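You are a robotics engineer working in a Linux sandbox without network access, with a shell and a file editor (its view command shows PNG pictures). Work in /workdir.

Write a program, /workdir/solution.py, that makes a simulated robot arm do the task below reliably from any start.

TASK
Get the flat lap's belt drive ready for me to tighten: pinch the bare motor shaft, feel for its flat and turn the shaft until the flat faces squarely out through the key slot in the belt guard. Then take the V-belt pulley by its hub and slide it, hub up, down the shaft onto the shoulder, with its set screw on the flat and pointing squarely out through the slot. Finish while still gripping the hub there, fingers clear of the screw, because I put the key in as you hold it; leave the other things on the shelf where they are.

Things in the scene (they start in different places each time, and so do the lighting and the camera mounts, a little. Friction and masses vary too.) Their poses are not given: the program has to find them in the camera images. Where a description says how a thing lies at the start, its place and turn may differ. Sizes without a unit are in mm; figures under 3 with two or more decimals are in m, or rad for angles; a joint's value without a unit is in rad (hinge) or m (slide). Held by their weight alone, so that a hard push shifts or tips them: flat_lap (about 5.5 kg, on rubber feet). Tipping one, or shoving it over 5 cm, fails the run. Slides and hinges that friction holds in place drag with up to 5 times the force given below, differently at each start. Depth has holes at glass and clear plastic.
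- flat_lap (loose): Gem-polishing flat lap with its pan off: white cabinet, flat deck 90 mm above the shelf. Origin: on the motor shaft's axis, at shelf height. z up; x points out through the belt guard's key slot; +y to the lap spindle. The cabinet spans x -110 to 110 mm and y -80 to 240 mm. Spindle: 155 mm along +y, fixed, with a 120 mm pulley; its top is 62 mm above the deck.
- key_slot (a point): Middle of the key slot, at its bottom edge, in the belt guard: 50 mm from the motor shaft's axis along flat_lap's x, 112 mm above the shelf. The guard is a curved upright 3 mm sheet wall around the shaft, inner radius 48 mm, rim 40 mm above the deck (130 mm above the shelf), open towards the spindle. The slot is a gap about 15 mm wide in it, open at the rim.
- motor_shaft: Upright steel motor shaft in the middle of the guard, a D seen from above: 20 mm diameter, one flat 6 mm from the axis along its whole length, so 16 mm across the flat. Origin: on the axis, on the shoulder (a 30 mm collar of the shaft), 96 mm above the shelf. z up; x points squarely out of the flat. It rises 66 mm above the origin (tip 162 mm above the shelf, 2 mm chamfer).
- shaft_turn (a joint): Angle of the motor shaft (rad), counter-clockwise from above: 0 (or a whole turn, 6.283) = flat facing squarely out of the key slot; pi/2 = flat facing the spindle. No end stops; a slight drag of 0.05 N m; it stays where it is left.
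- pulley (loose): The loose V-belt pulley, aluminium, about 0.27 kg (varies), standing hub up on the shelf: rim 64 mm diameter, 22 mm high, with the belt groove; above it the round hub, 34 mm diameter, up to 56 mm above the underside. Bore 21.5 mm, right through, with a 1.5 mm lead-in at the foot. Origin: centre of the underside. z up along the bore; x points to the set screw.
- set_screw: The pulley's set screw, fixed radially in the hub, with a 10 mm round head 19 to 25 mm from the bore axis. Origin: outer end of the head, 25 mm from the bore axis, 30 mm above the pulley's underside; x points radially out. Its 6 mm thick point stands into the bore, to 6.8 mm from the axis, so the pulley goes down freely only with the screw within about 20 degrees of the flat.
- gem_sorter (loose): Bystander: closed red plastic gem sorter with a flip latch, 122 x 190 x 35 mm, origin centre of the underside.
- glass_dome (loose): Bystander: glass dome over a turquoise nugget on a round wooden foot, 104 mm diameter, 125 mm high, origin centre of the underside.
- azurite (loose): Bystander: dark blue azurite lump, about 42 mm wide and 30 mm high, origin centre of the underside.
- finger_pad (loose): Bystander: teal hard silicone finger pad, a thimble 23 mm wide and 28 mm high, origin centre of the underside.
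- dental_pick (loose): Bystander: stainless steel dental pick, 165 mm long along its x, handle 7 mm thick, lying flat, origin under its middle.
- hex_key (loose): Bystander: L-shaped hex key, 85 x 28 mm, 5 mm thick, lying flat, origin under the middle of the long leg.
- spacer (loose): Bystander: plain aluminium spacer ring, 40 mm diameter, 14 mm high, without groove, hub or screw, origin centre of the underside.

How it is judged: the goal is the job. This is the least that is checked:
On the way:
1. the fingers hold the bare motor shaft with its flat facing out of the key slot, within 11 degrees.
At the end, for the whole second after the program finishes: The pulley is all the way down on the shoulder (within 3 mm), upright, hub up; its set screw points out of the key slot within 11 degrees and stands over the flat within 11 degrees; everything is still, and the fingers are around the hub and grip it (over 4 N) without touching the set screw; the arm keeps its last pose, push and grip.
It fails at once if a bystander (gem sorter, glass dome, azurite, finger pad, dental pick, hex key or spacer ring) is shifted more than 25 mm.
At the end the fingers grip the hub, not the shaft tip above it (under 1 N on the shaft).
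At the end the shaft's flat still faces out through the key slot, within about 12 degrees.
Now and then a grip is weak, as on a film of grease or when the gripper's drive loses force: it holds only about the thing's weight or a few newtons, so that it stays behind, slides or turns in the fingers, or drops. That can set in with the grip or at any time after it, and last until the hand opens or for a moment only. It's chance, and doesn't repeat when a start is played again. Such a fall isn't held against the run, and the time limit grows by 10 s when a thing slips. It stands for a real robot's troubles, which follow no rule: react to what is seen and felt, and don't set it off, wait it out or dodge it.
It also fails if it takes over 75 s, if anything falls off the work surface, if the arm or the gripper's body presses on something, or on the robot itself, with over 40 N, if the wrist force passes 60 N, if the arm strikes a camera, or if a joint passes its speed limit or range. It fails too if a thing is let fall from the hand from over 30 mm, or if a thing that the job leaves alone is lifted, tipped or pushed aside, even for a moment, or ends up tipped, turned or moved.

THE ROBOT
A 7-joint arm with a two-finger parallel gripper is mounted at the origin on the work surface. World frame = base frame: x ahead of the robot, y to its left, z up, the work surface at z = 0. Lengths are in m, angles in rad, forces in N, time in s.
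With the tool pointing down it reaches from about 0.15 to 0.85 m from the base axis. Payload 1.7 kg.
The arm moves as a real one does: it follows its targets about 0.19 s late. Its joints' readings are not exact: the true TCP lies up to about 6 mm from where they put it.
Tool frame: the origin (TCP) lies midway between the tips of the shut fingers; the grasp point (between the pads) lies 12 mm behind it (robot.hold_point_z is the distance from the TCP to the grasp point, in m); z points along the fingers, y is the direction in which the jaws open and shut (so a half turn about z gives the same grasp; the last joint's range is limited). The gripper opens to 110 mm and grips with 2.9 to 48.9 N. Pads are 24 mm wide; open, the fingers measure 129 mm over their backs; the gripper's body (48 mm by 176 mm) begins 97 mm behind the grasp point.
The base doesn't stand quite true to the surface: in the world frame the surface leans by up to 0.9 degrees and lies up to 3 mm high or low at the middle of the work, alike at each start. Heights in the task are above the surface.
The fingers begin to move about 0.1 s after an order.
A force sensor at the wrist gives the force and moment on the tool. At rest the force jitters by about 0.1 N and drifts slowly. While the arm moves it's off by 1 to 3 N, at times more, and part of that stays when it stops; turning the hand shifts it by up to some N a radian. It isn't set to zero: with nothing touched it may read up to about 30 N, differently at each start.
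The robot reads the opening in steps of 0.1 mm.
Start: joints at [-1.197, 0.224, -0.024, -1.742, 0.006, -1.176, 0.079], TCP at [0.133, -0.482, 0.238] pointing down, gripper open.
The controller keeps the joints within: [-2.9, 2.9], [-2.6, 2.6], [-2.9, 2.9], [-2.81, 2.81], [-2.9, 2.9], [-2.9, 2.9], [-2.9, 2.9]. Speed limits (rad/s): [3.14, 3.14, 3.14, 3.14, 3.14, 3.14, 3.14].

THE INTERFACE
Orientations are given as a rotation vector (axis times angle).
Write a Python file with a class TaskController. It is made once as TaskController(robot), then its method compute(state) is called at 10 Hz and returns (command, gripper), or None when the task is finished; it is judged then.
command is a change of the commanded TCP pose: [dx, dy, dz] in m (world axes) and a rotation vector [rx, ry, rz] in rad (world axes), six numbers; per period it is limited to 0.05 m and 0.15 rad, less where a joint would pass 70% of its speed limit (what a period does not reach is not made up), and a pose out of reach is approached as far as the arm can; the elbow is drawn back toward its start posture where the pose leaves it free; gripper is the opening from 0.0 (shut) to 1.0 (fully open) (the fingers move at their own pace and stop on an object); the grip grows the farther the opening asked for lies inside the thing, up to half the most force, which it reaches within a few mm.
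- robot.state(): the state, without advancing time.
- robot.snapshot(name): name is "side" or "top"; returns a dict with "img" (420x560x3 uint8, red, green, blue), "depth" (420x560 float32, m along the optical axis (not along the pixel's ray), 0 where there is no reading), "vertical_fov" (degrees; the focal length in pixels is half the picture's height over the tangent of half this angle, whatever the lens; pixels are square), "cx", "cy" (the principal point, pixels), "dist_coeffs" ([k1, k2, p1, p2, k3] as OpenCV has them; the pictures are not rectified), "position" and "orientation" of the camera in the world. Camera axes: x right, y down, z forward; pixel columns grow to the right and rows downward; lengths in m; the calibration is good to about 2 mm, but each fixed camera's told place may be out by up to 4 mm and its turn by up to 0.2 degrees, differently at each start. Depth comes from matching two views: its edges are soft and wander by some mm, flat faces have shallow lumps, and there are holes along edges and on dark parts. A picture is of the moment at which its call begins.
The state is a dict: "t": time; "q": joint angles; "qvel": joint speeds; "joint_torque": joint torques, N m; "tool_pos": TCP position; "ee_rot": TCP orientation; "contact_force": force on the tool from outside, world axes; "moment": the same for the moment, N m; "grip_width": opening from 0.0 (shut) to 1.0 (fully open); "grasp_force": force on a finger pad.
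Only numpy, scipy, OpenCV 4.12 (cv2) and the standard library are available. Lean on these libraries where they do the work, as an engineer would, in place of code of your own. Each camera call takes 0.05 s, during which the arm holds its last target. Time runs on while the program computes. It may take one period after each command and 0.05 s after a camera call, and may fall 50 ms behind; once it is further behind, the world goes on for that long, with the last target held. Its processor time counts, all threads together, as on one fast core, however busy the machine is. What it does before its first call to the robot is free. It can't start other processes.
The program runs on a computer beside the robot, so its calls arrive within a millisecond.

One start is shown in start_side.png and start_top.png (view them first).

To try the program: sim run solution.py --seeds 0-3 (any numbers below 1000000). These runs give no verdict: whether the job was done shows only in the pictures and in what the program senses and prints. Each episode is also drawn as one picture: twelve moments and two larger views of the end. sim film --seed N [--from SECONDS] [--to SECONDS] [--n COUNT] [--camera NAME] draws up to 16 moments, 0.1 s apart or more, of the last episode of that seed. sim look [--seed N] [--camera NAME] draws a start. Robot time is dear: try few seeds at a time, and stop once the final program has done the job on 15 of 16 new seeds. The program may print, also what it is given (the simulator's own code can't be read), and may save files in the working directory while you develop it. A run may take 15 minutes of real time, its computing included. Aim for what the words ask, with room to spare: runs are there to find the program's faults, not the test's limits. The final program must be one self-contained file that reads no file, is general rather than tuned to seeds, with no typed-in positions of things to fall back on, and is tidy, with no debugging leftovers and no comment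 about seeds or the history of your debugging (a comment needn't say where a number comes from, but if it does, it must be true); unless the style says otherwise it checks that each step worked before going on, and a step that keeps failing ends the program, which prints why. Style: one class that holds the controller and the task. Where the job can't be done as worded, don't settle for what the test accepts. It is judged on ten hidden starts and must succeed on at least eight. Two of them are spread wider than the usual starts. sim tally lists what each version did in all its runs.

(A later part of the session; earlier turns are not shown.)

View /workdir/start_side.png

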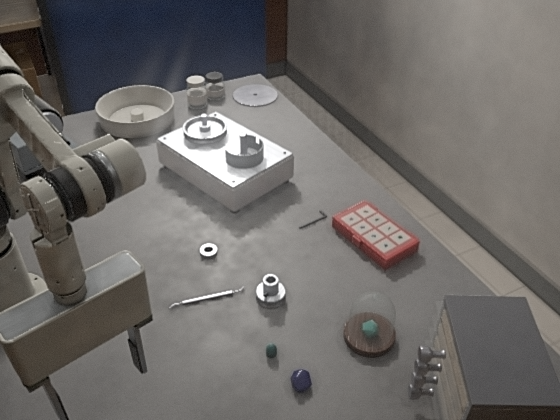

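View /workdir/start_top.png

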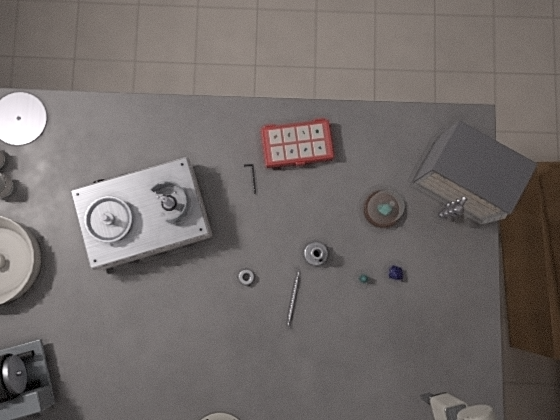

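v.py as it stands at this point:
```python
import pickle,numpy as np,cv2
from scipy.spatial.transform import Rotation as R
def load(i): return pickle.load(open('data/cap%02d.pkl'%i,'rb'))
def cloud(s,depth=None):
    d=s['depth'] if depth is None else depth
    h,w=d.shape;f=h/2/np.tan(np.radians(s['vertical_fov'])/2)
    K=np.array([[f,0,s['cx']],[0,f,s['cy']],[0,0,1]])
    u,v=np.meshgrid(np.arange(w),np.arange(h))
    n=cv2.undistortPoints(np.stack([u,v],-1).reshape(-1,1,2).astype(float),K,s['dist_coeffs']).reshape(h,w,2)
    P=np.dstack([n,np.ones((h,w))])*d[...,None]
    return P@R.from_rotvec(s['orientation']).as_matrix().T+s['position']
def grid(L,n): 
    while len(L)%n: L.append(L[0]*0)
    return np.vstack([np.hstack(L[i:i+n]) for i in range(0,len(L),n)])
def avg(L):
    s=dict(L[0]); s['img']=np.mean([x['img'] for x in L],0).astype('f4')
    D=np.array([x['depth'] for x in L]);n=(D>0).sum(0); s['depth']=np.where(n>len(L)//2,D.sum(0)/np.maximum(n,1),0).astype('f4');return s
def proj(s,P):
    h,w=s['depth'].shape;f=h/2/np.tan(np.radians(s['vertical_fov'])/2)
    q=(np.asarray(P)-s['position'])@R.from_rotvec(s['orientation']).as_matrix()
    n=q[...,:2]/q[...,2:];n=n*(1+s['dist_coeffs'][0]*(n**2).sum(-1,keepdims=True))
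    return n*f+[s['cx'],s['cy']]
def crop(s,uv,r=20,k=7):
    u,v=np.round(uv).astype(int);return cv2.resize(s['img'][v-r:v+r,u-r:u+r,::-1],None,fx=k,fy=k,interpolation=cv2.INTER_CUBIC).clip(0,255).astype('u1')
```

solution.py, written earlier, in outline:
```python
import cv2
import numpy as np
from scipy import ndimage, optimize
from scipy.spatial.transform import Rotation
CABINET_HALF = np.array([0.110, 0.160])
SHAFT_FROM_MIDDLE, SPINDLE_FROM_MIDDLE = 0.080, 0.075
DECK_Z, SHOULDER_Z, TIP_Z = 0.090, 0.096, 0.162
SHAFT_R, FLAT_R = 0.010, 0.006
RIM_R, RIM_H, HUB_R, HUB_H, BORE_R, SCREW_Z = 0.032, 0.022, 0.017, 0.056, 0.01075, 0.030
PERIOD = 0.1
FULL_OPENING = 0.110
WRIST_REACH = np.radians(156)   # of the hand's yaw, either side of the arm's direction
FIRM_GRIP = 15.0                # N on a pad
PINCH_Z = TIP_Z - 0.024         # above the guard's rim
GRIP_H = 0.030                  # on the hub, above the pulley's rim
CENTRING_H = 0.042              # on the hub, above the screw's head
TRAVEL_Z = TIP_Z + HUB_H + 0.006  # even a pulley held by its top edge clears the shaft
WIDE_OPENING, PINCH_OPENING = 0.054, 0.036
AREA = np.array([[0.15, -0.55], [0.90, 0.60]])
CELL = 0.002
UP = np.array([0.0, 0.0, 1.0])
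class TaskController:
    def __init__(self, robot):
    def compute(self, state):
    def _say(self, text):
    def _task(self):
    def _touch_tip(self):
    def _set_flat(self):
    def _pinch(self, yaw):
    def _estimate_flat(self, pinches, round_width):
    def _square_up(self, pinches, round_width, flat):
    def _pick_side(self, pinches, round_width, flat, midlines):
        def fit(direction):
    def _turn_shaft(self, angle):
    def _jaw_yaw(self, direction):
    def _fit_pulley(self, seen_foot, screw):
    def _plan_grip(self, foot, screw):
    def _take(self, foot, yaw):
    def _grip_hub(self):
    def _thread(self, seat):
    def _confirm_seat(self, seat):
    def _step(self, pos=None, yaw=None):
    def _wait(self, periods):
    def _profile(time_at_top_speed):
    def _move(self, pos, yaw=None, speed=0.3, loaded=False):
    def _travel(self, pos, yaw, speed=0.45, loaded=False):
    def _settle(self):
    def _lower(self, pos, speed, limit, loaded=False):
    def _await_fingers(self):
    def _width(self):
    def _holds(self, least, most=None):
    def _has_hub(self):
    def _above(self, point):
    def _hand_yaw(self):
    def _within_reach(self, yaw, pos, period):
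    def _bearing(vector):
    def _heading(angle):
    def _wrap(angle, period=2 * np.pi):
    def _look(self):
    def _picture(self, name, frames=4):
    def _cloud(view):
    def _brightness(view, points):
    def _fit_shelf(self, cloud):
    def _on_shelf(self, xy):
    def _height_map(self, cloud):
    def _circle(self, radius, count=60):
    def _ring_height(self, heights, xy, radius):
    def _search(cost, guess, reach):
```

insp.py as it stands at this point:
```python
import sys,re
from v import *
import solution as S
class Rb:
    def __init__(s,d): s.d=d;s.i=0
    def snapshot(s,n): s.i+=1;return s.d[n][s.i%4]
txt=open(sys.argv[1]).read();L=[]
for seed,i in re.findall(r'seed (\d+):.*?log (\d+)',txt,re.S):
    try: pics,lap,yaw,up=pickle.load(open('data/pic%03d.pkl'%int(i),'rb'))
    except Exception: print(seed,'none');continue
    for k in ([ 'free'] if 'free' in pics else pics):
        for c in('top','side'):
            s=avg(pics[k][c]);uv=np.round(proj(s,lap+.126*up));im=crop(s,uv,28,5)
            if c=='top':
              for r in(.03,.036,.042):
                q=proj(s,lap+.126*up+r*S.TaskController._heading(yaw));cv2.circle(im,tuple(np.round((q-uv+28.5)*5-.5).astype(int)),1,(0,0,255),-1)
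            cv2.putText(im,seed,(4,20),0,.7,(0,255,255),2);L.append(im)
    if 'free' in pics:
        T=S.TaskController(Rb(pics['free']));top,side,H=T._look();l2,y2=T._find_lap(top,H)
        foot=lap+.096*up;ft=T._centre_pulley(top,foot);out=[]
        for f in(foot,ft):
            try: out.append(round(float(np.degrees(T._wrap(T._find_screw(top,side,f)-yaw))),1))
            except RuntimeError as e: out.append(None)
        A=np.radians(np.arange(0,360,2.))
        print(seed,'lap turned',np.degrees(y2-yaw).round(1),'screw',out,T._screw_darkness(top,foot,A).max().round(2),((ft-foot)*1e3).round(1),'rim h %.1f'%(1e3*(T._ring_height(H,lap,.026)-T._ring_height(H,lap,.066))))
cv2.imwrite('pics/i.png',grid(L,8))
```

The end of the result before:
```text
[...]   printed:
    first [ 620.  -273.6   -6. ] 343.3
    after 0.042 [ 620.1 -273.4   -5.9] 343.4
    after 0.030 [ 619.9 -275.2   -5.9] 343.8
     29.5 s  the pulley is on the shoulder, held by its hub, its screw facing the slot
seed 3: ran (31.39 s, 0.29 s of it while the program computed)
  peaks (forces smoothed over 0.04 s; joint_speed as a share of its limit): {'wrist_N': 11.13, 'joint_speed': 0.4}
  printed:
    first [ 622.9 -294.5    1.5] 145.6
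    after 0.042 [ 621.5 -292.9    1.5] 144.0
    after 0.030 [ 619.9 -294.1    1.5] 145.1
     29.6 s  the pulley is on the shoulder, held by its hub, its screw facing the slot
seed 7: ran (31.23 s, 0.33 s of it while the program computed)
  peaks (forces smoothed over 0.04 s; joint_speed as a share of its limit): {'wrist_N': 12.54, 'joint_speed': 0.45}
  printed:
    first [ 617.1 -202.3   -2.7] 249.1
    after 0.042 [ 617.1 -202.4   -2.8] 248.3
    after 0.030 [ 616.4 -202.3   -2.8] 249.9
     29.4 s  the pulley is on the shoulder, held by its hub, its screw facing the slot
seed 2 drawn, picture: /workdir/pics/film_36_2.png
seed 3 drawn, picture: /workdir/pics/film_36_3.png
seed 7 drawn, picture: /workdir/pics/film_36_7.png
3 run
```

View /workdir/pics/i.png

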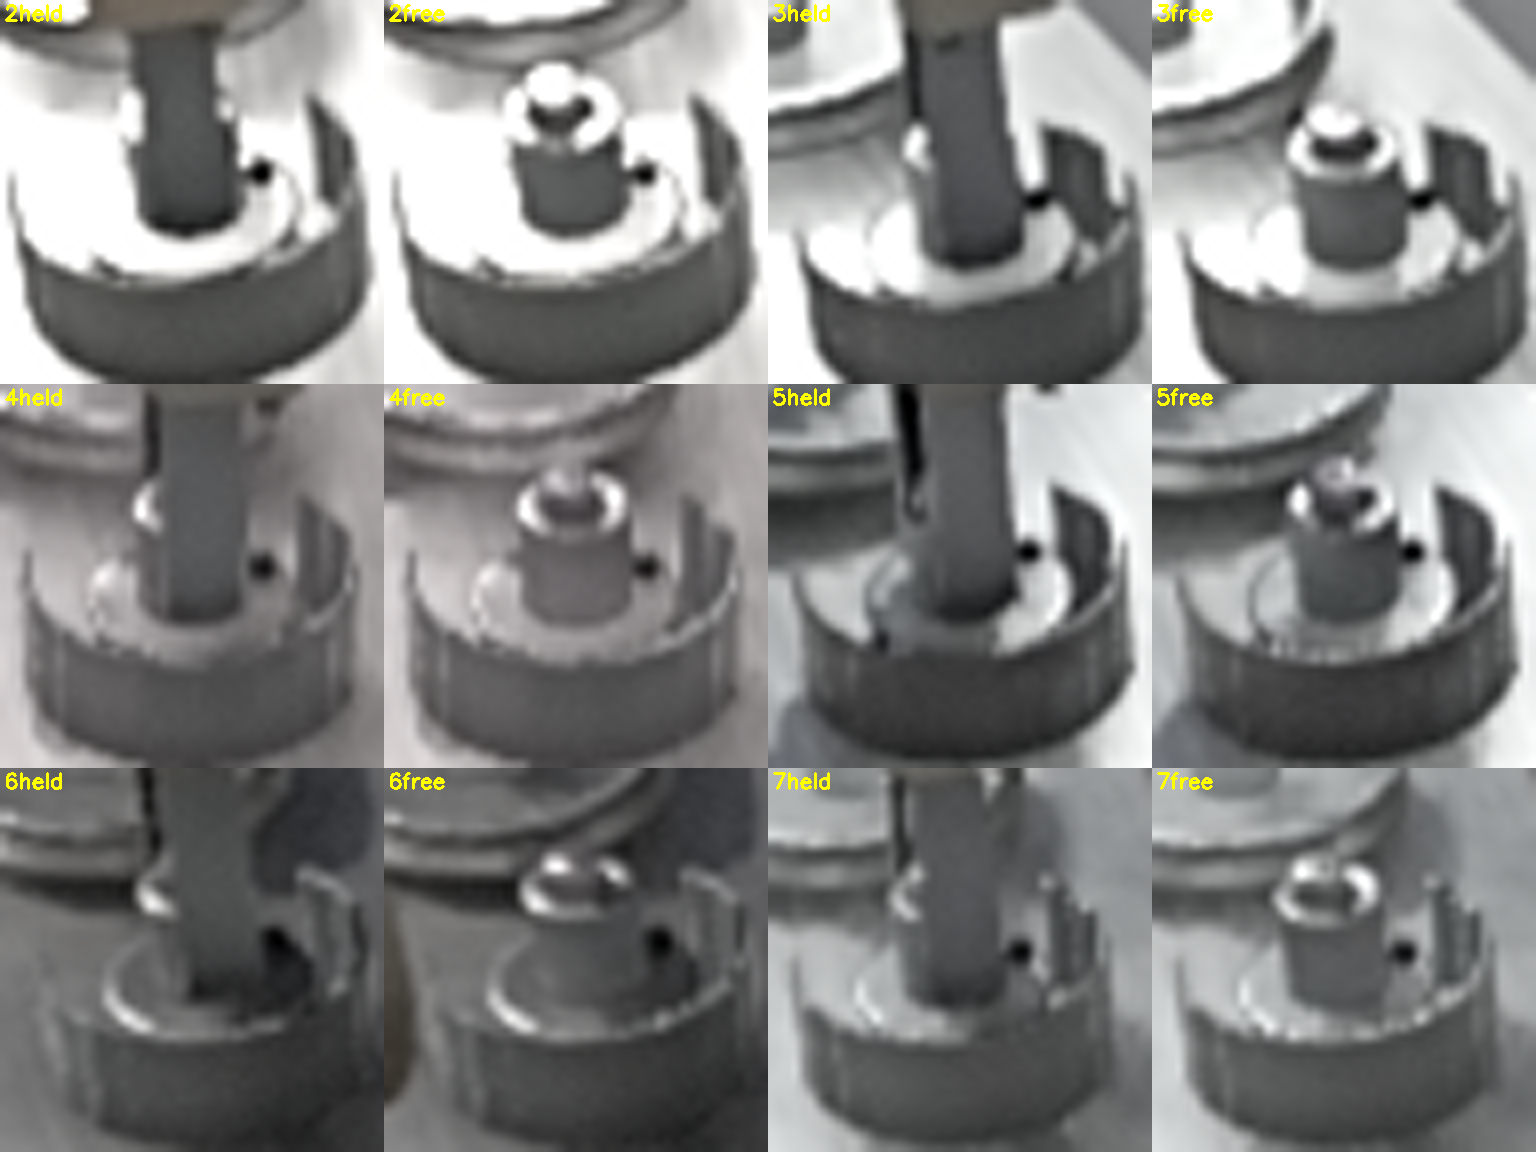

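```bash
cd /workdir; cat > e4.py <<'E'

_T=TaskController
class TaskController(_T):
    def _confirm_seat(s,seat):
        yield from super()._confirm_seat(seat)
        yield from s._move(s.pos+.004*s.up);yield from s._wait(6)
        y=s.yaw;m0=s.state['moment'][2];F0=Rotation.from_rotvec(s.state['ee_rot']).inv().apply(s.state['contact_force'])
        for d in [1.5]*22+[0]*3+[-1.5]*44+[0]*3:
            yield from s._step(None,s.yaw+np.radians(d))
            F=Rotation.from_rotvec(s.state['ee_rot']).inv().apply(s.state['contact_force'])-F0
            print('%.0f:%.0f(%.0f)'%(np.degrees(s._wrap(s._hand_yaw()-y)),1e3*(s.state['moment'][2]-m0),F[0]),end=' ')
        print()
E
cat solution.py e4.py > exp.py; sim run exp.py --seeds 2,7,5,6 | grep -v drawn
```

```text
seed 2: ran (43.74 s, 0.14 s of it while the program computed)
  peaks (forces smoothed over 0.04 s; joint_speed as a share of its limit): {'wrist_N': 27.18, 'joint_speed': 0.41}
  printed:
     13.4 s  the flat is +152.5 degrees from the slot
     18.0 s  the flat is -0.5 degrees from the slot
    0:5(-0) 1:-2(-1) 2:7(-1) 3:-1(-0) 5:3(-0) 6:1(-1) 8:4(-1) 9:-4(-1) 11:-6(-1) 12:-19(-1) 14:-18(-1) 15:-28(-1) 17:-18(-1) 18:-23(-1) 20:-31(-1) 21:-28(-0) 23:-39(-0) 24:-57(1) 26:-65(1) 27:-72(1) 29:-77(1) 30:-84(1) 32:-101(1) 33:-103(2) 33:-105(2) 33:-106(3) 32:-74(4) 31:-58(4) 30:-58(4) 28:-53(2) 27:-41(3) 25:-38(3) 24:-34(3) 22:-39(3) 21:-30(2) 19:-28(2) 18:-15(3) 16:-16(2) 15:-13(2) 13:-9(2) 12:-13(2) 10:-4(2) 9:1(1) 7:0(1) 6:5(1) 4:13(0) 3:21(-0) 1:9(-1) -0:12(0) -2:25(-0) -3:16(-0) -5:19(-1) -6:29(-0) -8:19(0) -9:21(0) -11:16(1) -12:23(1) -14:29(1) -15:35(1) -17:34(2) -18:38(2) -20:32(2) -21:43(3) -23:36(3) -24:42(3) -26:49(3) -27:52(4) -29:52(4) -30:51(4) -32:64(5) -33:72(5) -33:63(5) 
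     42.4 s  the pulley is on the shoulder, held by its hub, its screw facing the slot
seed 7: ran (55.64 s, 0.24 s of it while the program computed)
  peaks (forces smoothed over 0.04 s; joint_speed as a share of its limit): {'wrist_N': 17.43, 'joint_speed': 0.49}
  printed:
     13.5 s  the flat is -127.0 degrees from the slot
     17.1 s  the flat is -0.5 degrees from the slot
     26.3 s  fitting the pulley failed (no grip); looking again
    0:-10(-0) 1:1(0) 2:-10(-1) 3:-2(-1) 5:-8(-1) 6:0(-1) 8:4(-2) 9:2(-3) 11:3(-3) 12:9(-3) 14:1(-4) 15:20(-4) 17:11(-5) 18:17(-4) 20:24(-5) 21:31(-5) 23:32(-5) 24:35(-6) 26:32(-6) 27:31(-6) 29:26(-6) 30:27(-6) 32:38(-6) 33:25(-7) 33:29(-6) 33:27(-5) 32:49(-4) 31:62(-5) 30:68(-5) 28:62(-6) 27:61(-5) 25:55(-5) 24:50(-5) 22:60(-5) 21:59(-5) 19:55(-5) 18:40(-5) 16:49(-4) 15:34(-4) 13:36(-4) 12:23(-4) 10:19(-3) 9:34(-3) 7:38(-3) 6:19(-2) 4:19(-2) 3:16(-2) 1:15(-1) -0:7(-1) -2:14(-1) -3:2(-1) -5:-2(-0) -6:1(0) -8:-5(0) -9:10(0) -11:-5(0) -12:1(1) -14:-5(2) -15:-8(1) -17:-11(2) -18:7(2) -20:2(2) -21:12(3) -23:24(3) -24:5(3) -26:29(3) -27:39(3) -29:53(4) -30:60(4) -32:67(4) -32:63(4) -33:56(4) 
     54.3 s  the pulley is on the shoulder, held by its hub, its screw facing the slot
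seed 5: ran (43.5 s, 0.1 s of it while the program computed)
  peaks (forces smoothed over 0.04 s; joint_speed as a share of its limit): {'wrist_N': 13.35, 'joint_speed': 0.51}
  printed:
     14.1 s  the flat is -61.7 degrees from the slot
     16.8 s  the flat is -0.7 degrees from the slot
    0:8(-0) 1:7(-0) 2:28(-1) 3:52(-2) 5:69(-1) 6:90(-3) 8:109(-3) 9:128(-3) 11:143(-3) 12:166(-4) 14:184(-4) 15:199(-5) 17:213(-5) 18:255(-5) 20:254(-6) 21:268(-6) 23:278(-7) 24:292(-7) 26:315(-7) 27:310(-7) 29:307(-7) 30:306(-8) 32:308(-8) 33:318(-8) 33:320(-7) 33:337(-6) 32:355(-5) 31:351(-5) 30:348(-5) 28:336(-5) 27:326(-5) 25:335(-5) 24:303(-4) 22:279(-4) 21:255(-3) 19:257(-3) 18:233(-3) 16:213(-3) 15:195(-2) 13:182(-2) 12:166(-2) 10:143(-2) 9:128(-2) 7:105(-2) 6:84(-2) 4:61(-1) 3:38(-1) 1:16(-2) -0:-3(-0) -2:-22(-0) -3:-43(1) -5:-65(1) -6:-86(1) -8:-126(2) -9:-134(3) -11:-167(3) -12:-184(4) -14:-202(4) -15:-227(4) -17:-252(5) -18:-276(4) -20:-300(5) -21:-318(6) -23:-334(6) -24:-370(7) -26:-396(7) -27:-399(7) -29:-422(8) -30:-437(8) -32:-463(9) -33:-471(9) -33:-472(9) 
     42.2 s  the pulley is on the shoulder, held by its hub, its screw facing the slot
seed 6: ran (43.09 s, 0.09 s of it while the program computed)
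  peaks (forces smoothed over 0.04 s; joint_speed as a share of its limit): {'wrist_N': 28.57, 'joint_speed': 0.4}
  printed:
     13.5 s  the flat is +49.2 degrees from the slot
     16.0 s  the flat is +0.7 degrees from the slot
    0:-2(0) 1:0(0) 2:-1(1) 3:14(1) 5:13(2) 6:17(2) 8:33(2) 9:31(3) 11:36(4) 12:49(4) 14:52(5) 15:64(5) 17:64(6) 18:61(7) 20:62(7) 21:74(9) 23:73(9) 24:84(10) 26:91(11) 27:99(12) 29:97(13) 30:73(14) 32:83(15) 33:97(15) 33:79(15) 33:94(16) 32:145(17) 31:149(16) 30:146(15) 28:127(14) 27:123(13) 25:122(12) 24:108(12) 22:113(11) 21:108(10) 19:87(9) 18:75(9) 16:69(8) 15:54(7) 13:56(7) 12:64(6) 10:32(5) 9:31(5) 7:32(4) 6:29(2) 4:25(2) 3:20(1) 1:10(-0) -0:4(-1) -2:5(-1) -3:-2(-2) -5:-1(-2) -6:-10(-2) -8:-9(-2) -9:-25(-3) -11:-19(-4) -12:-17(-4) -14:-25(-5) -15:-22(-5) -17:-13(-5) -18:-11(-6) -20:-21(-6) -21:-17(-6) -23:-12(-6) -24:-9(-7) -26:-6(-7) -27:11(-7) -29:18(-7) -30:21(-7) -32:21(-7) -33:36(-7) -33:32(-6) 
     41.8 s  the pulley is on the shoulder, held by its hub, its screw facing the slot
4 run
```

```bash
cd /workdir; cat > e5.py <<'E'

import pickle,os
_T=TaskController
class TaskController(_T):
    def _task(s):
        s.pos = np.array(s.state["tool_pos"]);s.rot = Rotation.from_rotvec(s.state["ee_rot"]);s.yaw = s._hand_yaw()
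        first={c:[s.robot.snapshot(c) for _ in range(4)] for c in('top','side')}
        top,side,H=s._look();s.lap,s.slot_yaw=s._find_lap(top,H);s.base=s.lap;foot,screw=s._find_pulley(top,side,H)
        g,seat=s._plan_grip(foot,screw);yield from s._take(foot+.002*s.up,g)
        rel=screw-g;P=np.array([.45,-.28,.25]);az=s._bearing(side['pos']-P)
        y=s._within_reach(az-rel,P,2*np.pi);out=[]
        yield from s._travel(P,y-np.radians(45),.3)
        for d in(-45,-30,-15,0,15,30,45):
            yield from s._move(P,y+np.radians(d));yield from s._settle();yield from s._wait(1)
            out.append((s.state,[s.robot.snapshot('side') for _ in range(3)]))
        i=int.from_bytes(os.urandom(3),'big');print('log',i,np.degrees([screw,g,y]),s._width())
        pickle.dump((first,screw,g,s.plane,out),open('/workdir/data/gt%d.pkl'%i,'wb'))
E
cat solution.py e5.py > exp.py; sim run exp.py --seeds 2-7 | grep -v drawn | tee o2.txt
cat > gt.py <<'E'
import re
from v import *
L=[]
for seed,i in re.findall(r'seed (\d+):.*?log (\d+)',open('o2.txt').read(),re.S):
    first,screw,g,pl,out=pickle.load(open('data/gt%s.pkl'%i,'rb'))
    for st,sh in out:
        s=avg(sh);L.append(crop(s,proj(s,st['tool_pos']),26,5))
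cv2.imwrite('pics/i.png',grid(L,7))
E
python3 gt.py
```

View /workdir/pics/i.png

```text
seed 2: ran (19.67 s, 0.12 s of it while the program computed)
  peaks (forces smoothed over 0.04 s; joint_speed as a share of its limit): {'wrist_N': 3.87, 'joint_speed': 0.43}
  printed:
    log 3120001 [ 342.99554726  -17.00445274 -114.39522197] 0.033324995468551756
seed 3: ran (19.18 s, 0.13 s of it while the program computed)
  peaks (forces smoothed over 0.04 s; joint_speed as a share of its limit): {'wrist_N': 4.03, 'joint_speed': 0.46}
  printed:
    log 6454656 [145.56935469 -50.43064531  48.38590946] 0.03320337139749865
seed 4: ran (18.87 s, 0.12 s of it while the program computed)
  peaks (forces smoothed over 0.04 s; joint_speed as a share of its limit): {'wrist_N': 3.89, 'joint_speed': 0.39}
  printed:
    log 11217705 [ 281.61403397  -78.38596603 -112.18729006] 0.033324995468551756
seed 5: ran (19.87 s, 0.12 s of it while the program computed)
  peaks (forces smoothed over 0.04 s; joint_speed as a share of its limit): {'wrist_N': 3.38, 'joint_speed': 0.36}
  printed:
    log 7213608 [ 319.57789908  -40.42210092 -115.00301314] 0.033324995468551756
seed 6: ran (19.74 s, 0.09 s of it while the program computed)
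  peaks (forces smoothed over 0.04 s; joint_speed as a share of its limit): {'wrist_N': 3.33, 'joint_speed': 0.43}
  printed:
    log 11253324 [ 352.73134374   -7.26865626 -113.45613   ] 0.03320337139749865
seed 7: ran (18.92 s, 0.07 s of it while the program computed)
  peaks (forces smoothed over 0.04 s; joint_speed as a share of its limit): {'wrist_N': 3.0, 'joint_speed': 0.37}
  printed:
    log 16609005 [ 249.17988911 -110.82011089 -114.59324824] 0.033324995468551756
6 run
```

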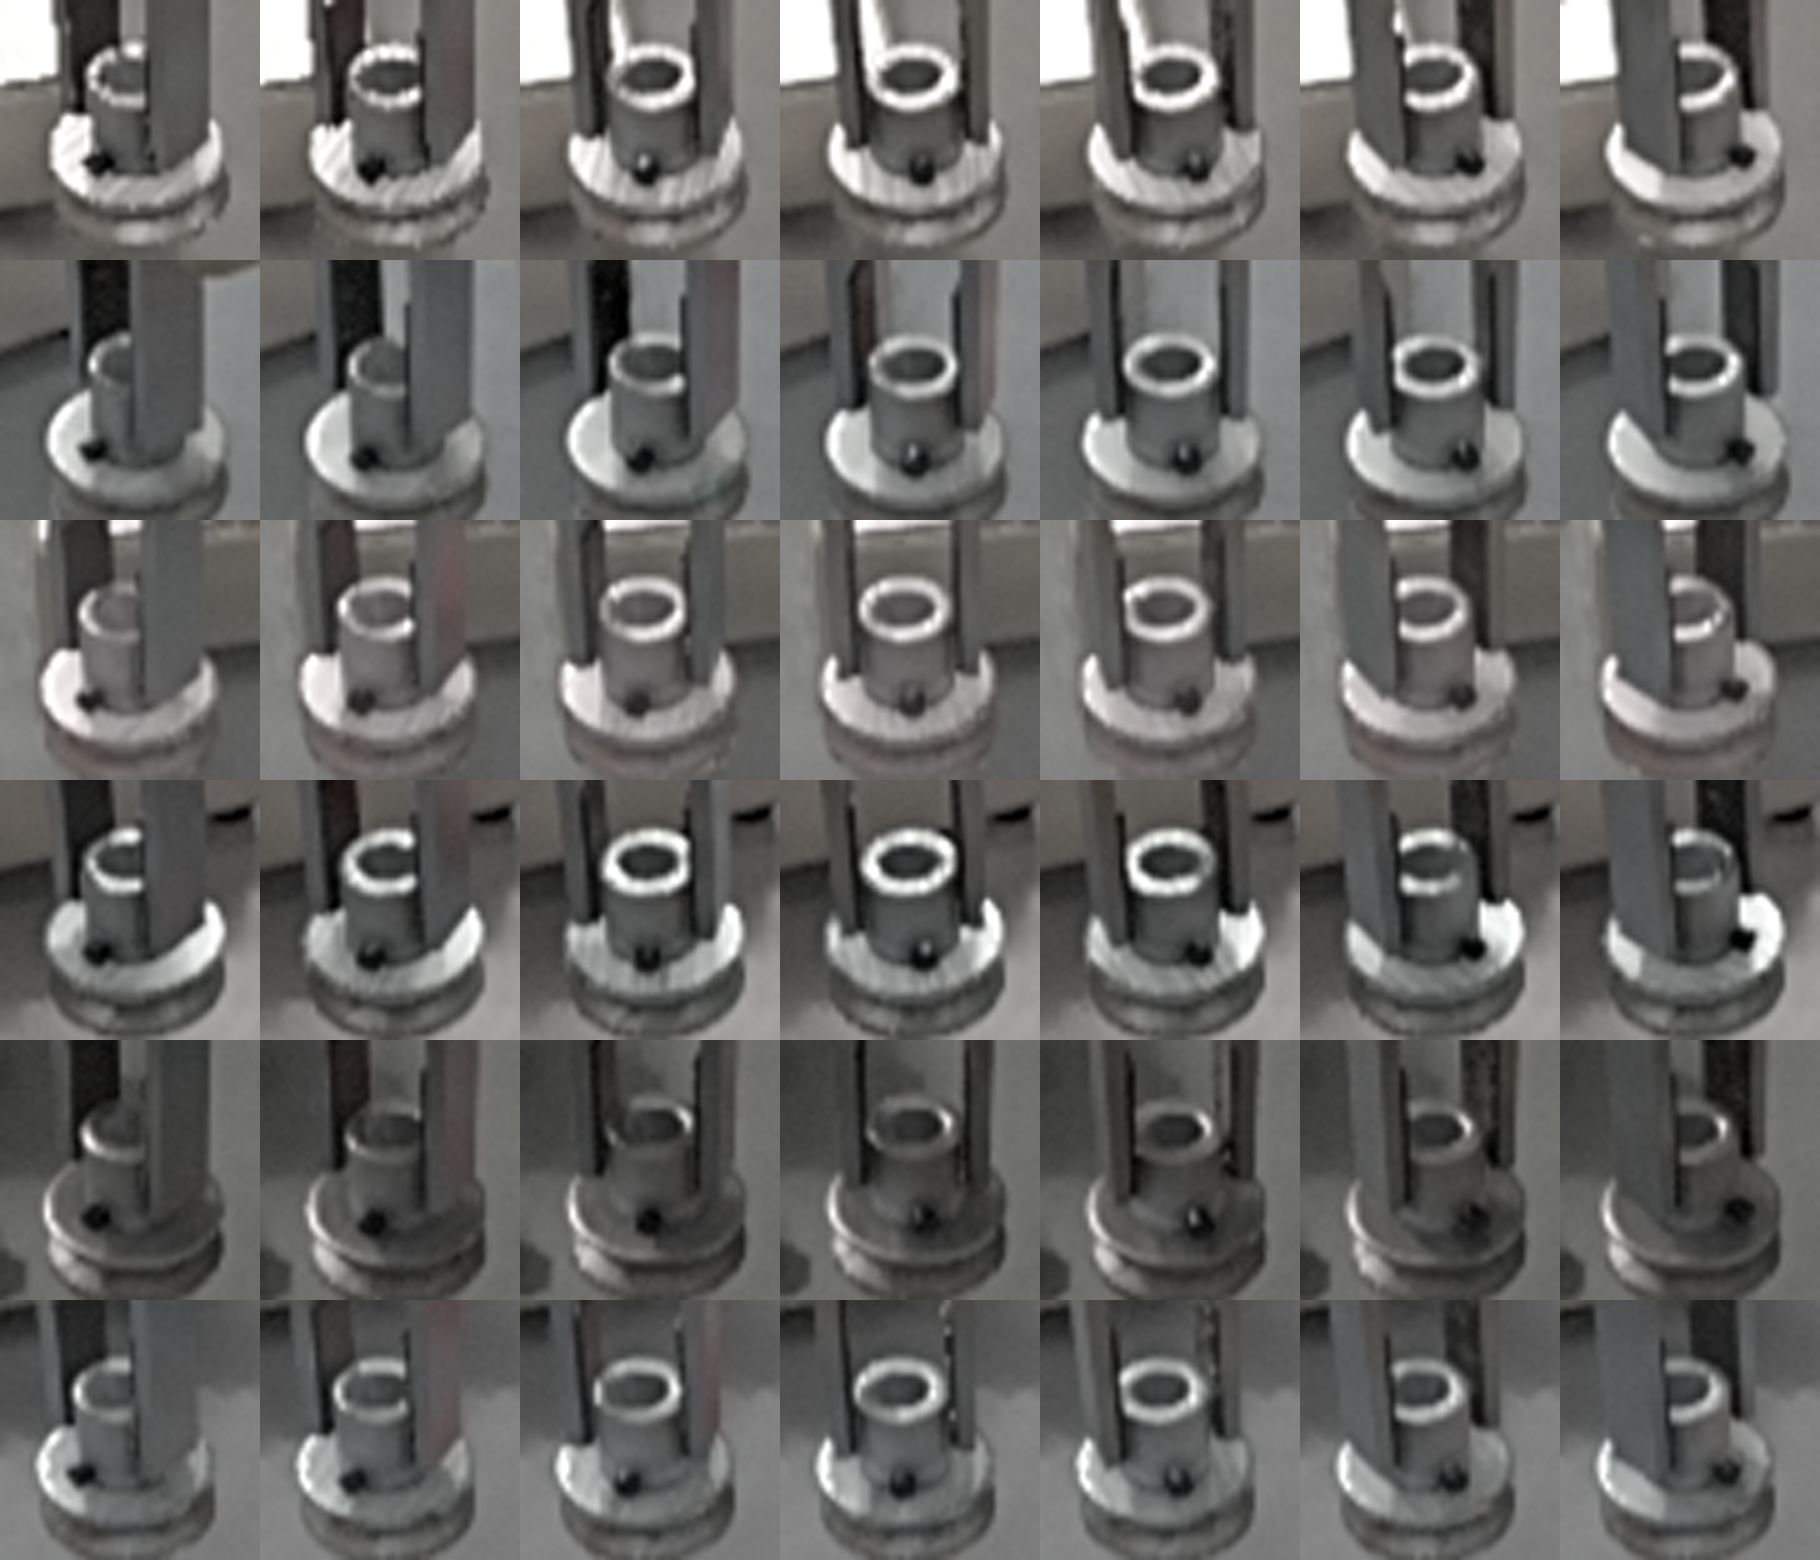

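```bash
cd /workdir; cat > gt2.py <<'E'
import re
from v import *
import solution as S
from scipy import optimize
np.set_printoptions(precision=1,suppress=True,linewidth=200)
class Rb:
    def __init__(s,d): s.d=d;s.i=0
    def snapshot(s,n): s.i+=1;return s.d[n][s.i%len(s.d[n])]
for seed,i in re.findall(r'seed (\d+):.*?log (\d+)',open('o2.txt').read(),re.S):
    first,screw,g,pl,out=pickle.load(open('data/gt%s.pkl'%i,'rb'))
    T=S.TaskController(Rb(first));top,side,H=T._look();foot,sc=T._find_pulley(top,side,H)
    A=np.radians(np.arange(0,360,1.))
    def pk(x,r):
        o=T._wrap(A-r);x=x*(abs(o)<.4);return np.degrees(np.average(o,weights=np.maximum(x-x.max()/2,0)+1e-12))
    e0=[pk(T._screw_darkness(v,T._centre_pulley(v,foot),A),screw) for v in(top,side)]
    E=[];V=[];C=[]
    for st,sh in out:
        T.robot=Rb({'side':sh});T.state=st;v=T._picture('side',3);y=T._hand_yaw()+screw-g
        f0=st['tool_pos']-.032*T.up;f=T._centre_pulley(v,f0);f=T._centre_pulley(v,f);C.append(f-f0)
        E.append(pk(T._screw_darkness(v,f,A),y));V.append((v,f0,y,avg(sh)))
    c=np.median(C,0);E2=[pk(T._screw_darkness(v,f0+c,A),y) for v,f0,y,_ in V]
    obs=[]
    for (v,f0,y,s),e in zip(V,E2):
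        uv=proj(s,f0+c+.03*T.up+.022*T._heading(y+np.radians(e)))
        for _ in range(4):
            U,W=np.meshgrid(np.arange(560),np.arange(420));m=np.hypot(U-uv[0],W-uv[1])<4.2
            gq=v['grey'][m];w=np.maximum((np.percentile(gq,10)+np.percentile(gq,70))/2-gq,0);uv=np.array([U[m]@w,W[m]@w])/w.sum()
        obs.append(uv)
    def res(p): return np.concatenate([proj(s,f0+c+.03*T.up+.022*T._heading(y+np.radians(p[0])))+p[1:]-o for (v,f0,y,s),o in zip(V,obs)])
    r=optimize.least_squares(res,[0,0,0])
    print(seed,'shelf top/side',np.array(e0),'hand',np.array(E),'common',np.array(E2),'mean %.1f'%np.mean(E2),'track',r.x,np.std(r.fun).round(2),c*1e3)
E
python3 gt2.py
```

```text
2 shelf top/side [ 1.6 -0.8] hand [11.5  6.   8.1  5.4  2.4  2.   1.4] common [11.2  7.5  7.9  5.4  3.   1.6  0.7] mean 5.3 track [3.7 0.4 0.3] 0.5 [2.6 3.  0. ]
3 shelf top/side [0.  0.3] hand [ 4.7  4.2  2.3  3.3 -2.1 -4.5 -6.9] common [ 4.9  3.8  2.7  2.4 -2.  -3.8 -7.1] mean 0.1 track [-3.7  0.8 -0. ] 0.54 [ -5.3 -12.    0. ]
4 shelf top/side [ 0.1 -0.6] hand [ 9.6  6.   6.5  5.5  2.8  3.2 -0.4] common [7.5 5.9 5.4 5.6 4.2 3.  0.2] mean 4.6 track [3.  0.4 0.2] 0.3 [-4.  -3.6  0. ]
5 shelf top/side [-1.1  5. ] hand [11.6 10.6  9.6  5.7  3.9  3.1  0.7] common [10.4 10.4  8.2  5.7  4.7  3.5  2.2] mean 6.4 track [ 9.5 -0.5  0.4] 0.32 [-0.1 -0.2  0. ]
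6 shelf top/side [ 1.5 -2.3] hand [14.5 13.6 14.3 13.2 12.1  9.5  6.4] common [12.4 13.7 13.4 13.7 13.   9.4  7.3] mean 11.8 track [ 9.4  0.6 -0.6] 0.36 [-3.  -4.9  0. ]
7 shelf top/side [-1.   2.4] hand [ 4.4  3.7  2.9 -0.1 -0.6 -2.8 -4.9] common [ 4.1  3.1  2.   0.5  0.2 -2.7 -4.8] mean 0.3 track [-6.4  1.4  0.3] 0.29 [-5.2 -2.2  0. ]
```

```bash
cd /workdir; cat >> gt2.py <<'E'
    L=globals().setdefault('L',[])
    for v,f0,y,s in V[::3]:
        f=f0+c;uv=np.round(proj(s,f+.03*T.up));im=crop(s,uv,25,10);h=T._heading(y);n=T._heading(y+np.pi/2);hy=y-screw+g
        ar=np.linspace(0,6.28,12)[:,None]
        Q=[f+.022*T.up+T._circle(.032,40),f+.056*T.up+T._circle(.017,24),f+.03*T.up+.025*h+.005*(np.cos(ar)*n+np.sin(ar)*T.up),f+.03*T.up+.019*h+.005*(np.cos(ar)*n+np.sin(ar)*T.up)]
        for sx in(-1,1):
          for sy in(-1,1): Q.append(f+sx*.012*T._heading(hy)+sy*.0167*T._heading(hy+np.pi/2)+np.linspace(.032,.07,8)[:,None]*T.up)
        for k,P in enumerate(Q):
            for q in proj(s,P): cv2.circle(im,tuple(np.round((q-uv+25.5)*10-.5).astype(int)),1,(0,0,255) if k<4 else (0,255,0),-1)
        L.append(im)
cv2.imwrite('pics/i.png',grid(L[:3]+L[12:18],3))
E
python3 gt2.py >/dev/null
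```

View /workdir/pics/i.png

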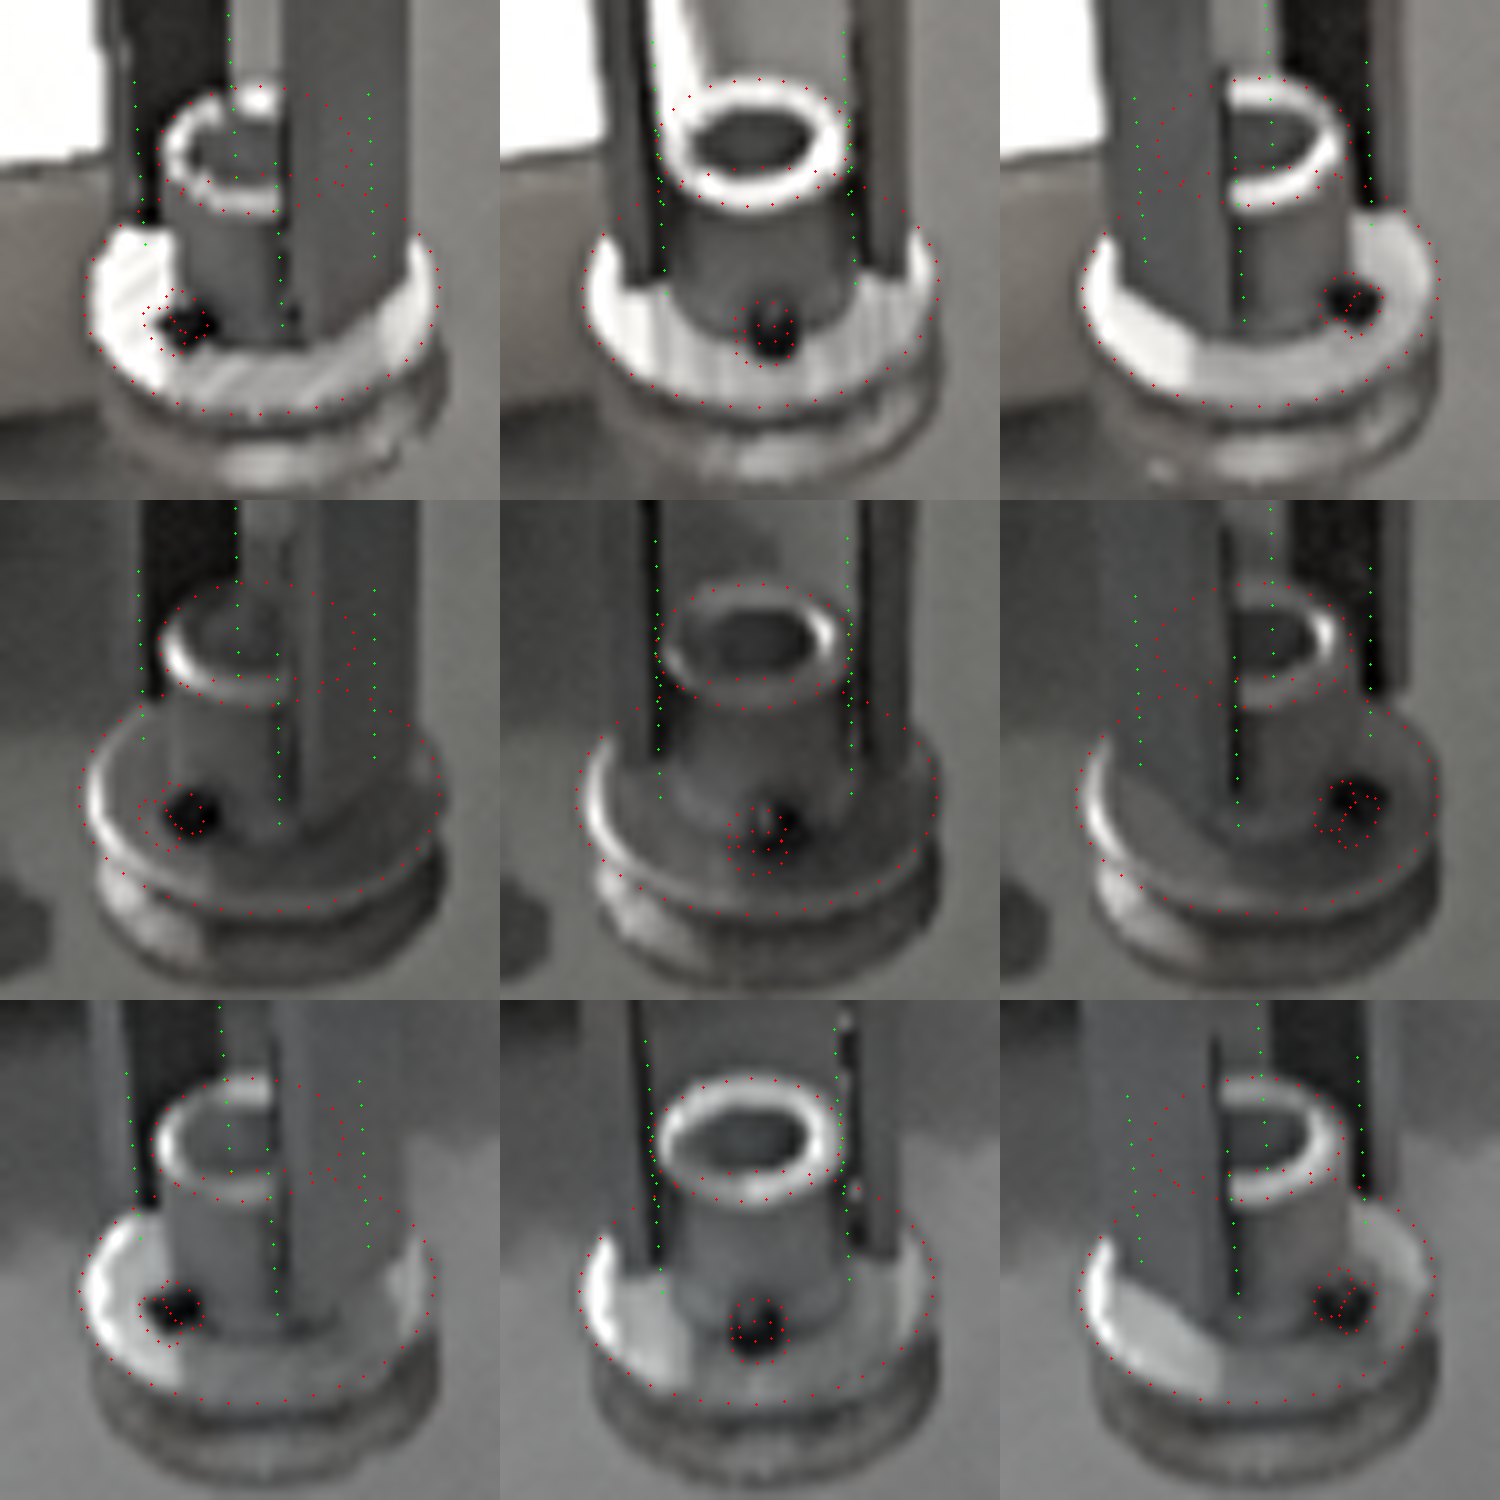

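```bash
cd /workdir; cat > e6.py <<'E'

import pickle,os
_T=TaskController
class TaskController(_T):
    def _peek(s,turned):
        pics={c:[s.robot.snapshot(c) for _ in range(4)] for c in('top','side')};s.out.append((turned,pics));yield from s._step()
    def _task(s):
        s.pos = np.array(s.state["tool_pos"]);s.rot = Rotation.from_rotvec(s.state["ee_rot"]);s.yaw = s._hand_yaw();s.out=[];home=s.pos.copy(),s.yaw
        top,side,H=s._look();s.lap,s.slot_yaw=s._find_lap(top,H);s.base=s.lap;foot,screw=s._find_pulley(top,side,H)
        yield from s._peek(0)
        g,seat=s._plan_grip(foot,screw);foot=foot+.002*s.up;yield from s._take(foot,g)
        for k in range(7):
            if k:
                yield from s._travel(foot+.07*s.up,np.radians(-60));yield from s._settle();yield from s._move(foot+.042*s.up,speed=.1);yield from s._settle();yield from s._grip_hub()
                yield from s._move(foot+.048*s.up);yield from s._move(s.pos,0.0);yield from s._settle();yield from s._move(foot+.042*s.up);yield from s._settle()
            s.opening=WIDE_OPENING;yield from s._await_fingers();yield from s._travel(np.array([.27,-.42,.23]),np.radians(-60));yield from s._wait(3)
            yield from s._peek(60*k)
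        i=int.from_bytes(os.urandom(3),'big');print('log',i)
        pickle.dump(s.out,open('/workdir/data/rot%d.pkl'%i,'wb'))
E
cat solution.py e6.py > exp.py; sim run exp.py --seeds 2,6,7 | grep -v drawn | tee o3.txt
cat > gt3.py <<'E'
import re
from v import *
import solution as S
np.set_printoptions(precision=1,suppress=True,linewidth=200)
class Rb:
    def __init__(s,d): s.d=d;s.i=0
    def snapshot(s,n): s.i+=1;return s.d[n][s.i%len(s.d[n])]
L=[]
for seed,i in re.findall(r'seed (\d+):.*?log (\d+)',open('o3.txt').read(),re.S):
    out=pickle.load(open('data/rot%s.pkl'%i,'rb'));s0=None
    for turned,pics in out:
        T=S.TaskController(Rb(pics));top,side,H=T._look();foot,sc=T._find_pulley(top,side,H)
        s0=sc if s0 is None else s0
        A=np.radians(np.arange(0,360,1.))
        def pk(x,r):
            o=T._wrap(A-r);x=x*(abs(o)<.5);return round(float(np.degrees(np.average(o,weights=np.maximum(x-x.max()/2,0)+1e-12))),1),round(float(x.max()),2)
        print(seed,turned,round(np.degrees(sc)),foot*1e3,[pk(T._screw_darkness(v,T._centre_pulley(v,foot),A),s0+np.radians(turned)) for v in(top,side)],np.degrees(T._wrap(sc-s0-np.radians(turned))).round(1))
        s=avg(pics['top']);L.append(crop(s,proj(s,foot+.03*T.up),16,8))
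cv2.imwrite('pics/i.png',grid(L,8))
E
python3 gt3.py
```

View /workdir/pics/i.png

```text
seed 2: stopped at 70.69 s: the program stopped with an error, or used up its computing time (70.69 s, 0.09 s of it while the program computed)
  peaks (forces smoothed over 0.04 s; joint_speed as a share of its limit): {'wrist_N': 3.08, 'joint_speed': 0.43}
  printed:
    Traceback (most recent call last):
      File "/workdir/exp.py", line 52, in compute
        return next(self.steps, None)
      File "/workdir/exp.py", line 631, in _task
        pickle.dump(s.out,open('/workdir/data/rot%d.pkl'%i,'wb'))
        ~~~~~~~~~~~^^^^^^^^^^^^^^^^^^^^^^^^^^^^^^^^^^^^^^^^^^^^^^
    OSError: [Errno 27] File too large
    log 9266691
seed 6: stopped at 71.38 s: the program stopped with an error, or used up its computing time (71.38 s, 0.08 s of it while the program computed)
  peaks (forces smoothed over 0.04 s; joint_speed as a share of its limit): {'wrist_N': 2.78, 'joint_speed': 0.43}
  printed:
    Traceback (most recent call last):
      File "/workdir/exp.py", line 52, in compute
        return next(self.steps, None)
      File "/workdir/exp.py", line 631, in _task
        pickle.dump(s.out,open('/workdir/data/rot%d.pkl'%i,'wb'))
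        ~~~~~~~~~~~^^^^^^^^^^^^^^^^^^^^^^^^^^^^^^^^^^^^^^^^^^^^^^
    OSError: [Errno 27] File too large
    log 7039409
seed 7: stopped at 72.30 s: the program stopped with an error, or used up its computing time (72.3 s, 0.1 s of it while the program computed)
  peaks (forces smoothed over 0.04 s; joint_speed as a share of its limit): {'wrist_N': 2.41, 'joint_speed': 0.53}
  printed:
    Traceback (most recent call last):
      File "/workdir/exp.py", line 52, in compute
        return next(self.steps, None)
      File "/workdir/exp.py", line 631, in _task
        pickle.dump(s.out,open('/workdir/data/rot%d.pkl'%i,'wb'))
        ~~~~~~~~~~~^^^^^^^^^^^^^^^^^^^^^^^^^^^^^^^^^^^^^^^^^^^^^^
    OSError: [Errno 27] File too large
    log 5946160
3 run
Traceback (most recent call last):
  File "/workdir/gt3.py", line 10, in <module>
    out=pickle.load(open('data/rot%s.pkl'%i,'rb'));s0=None
_pickle.UnpicklingError: pickle data was truncated
```

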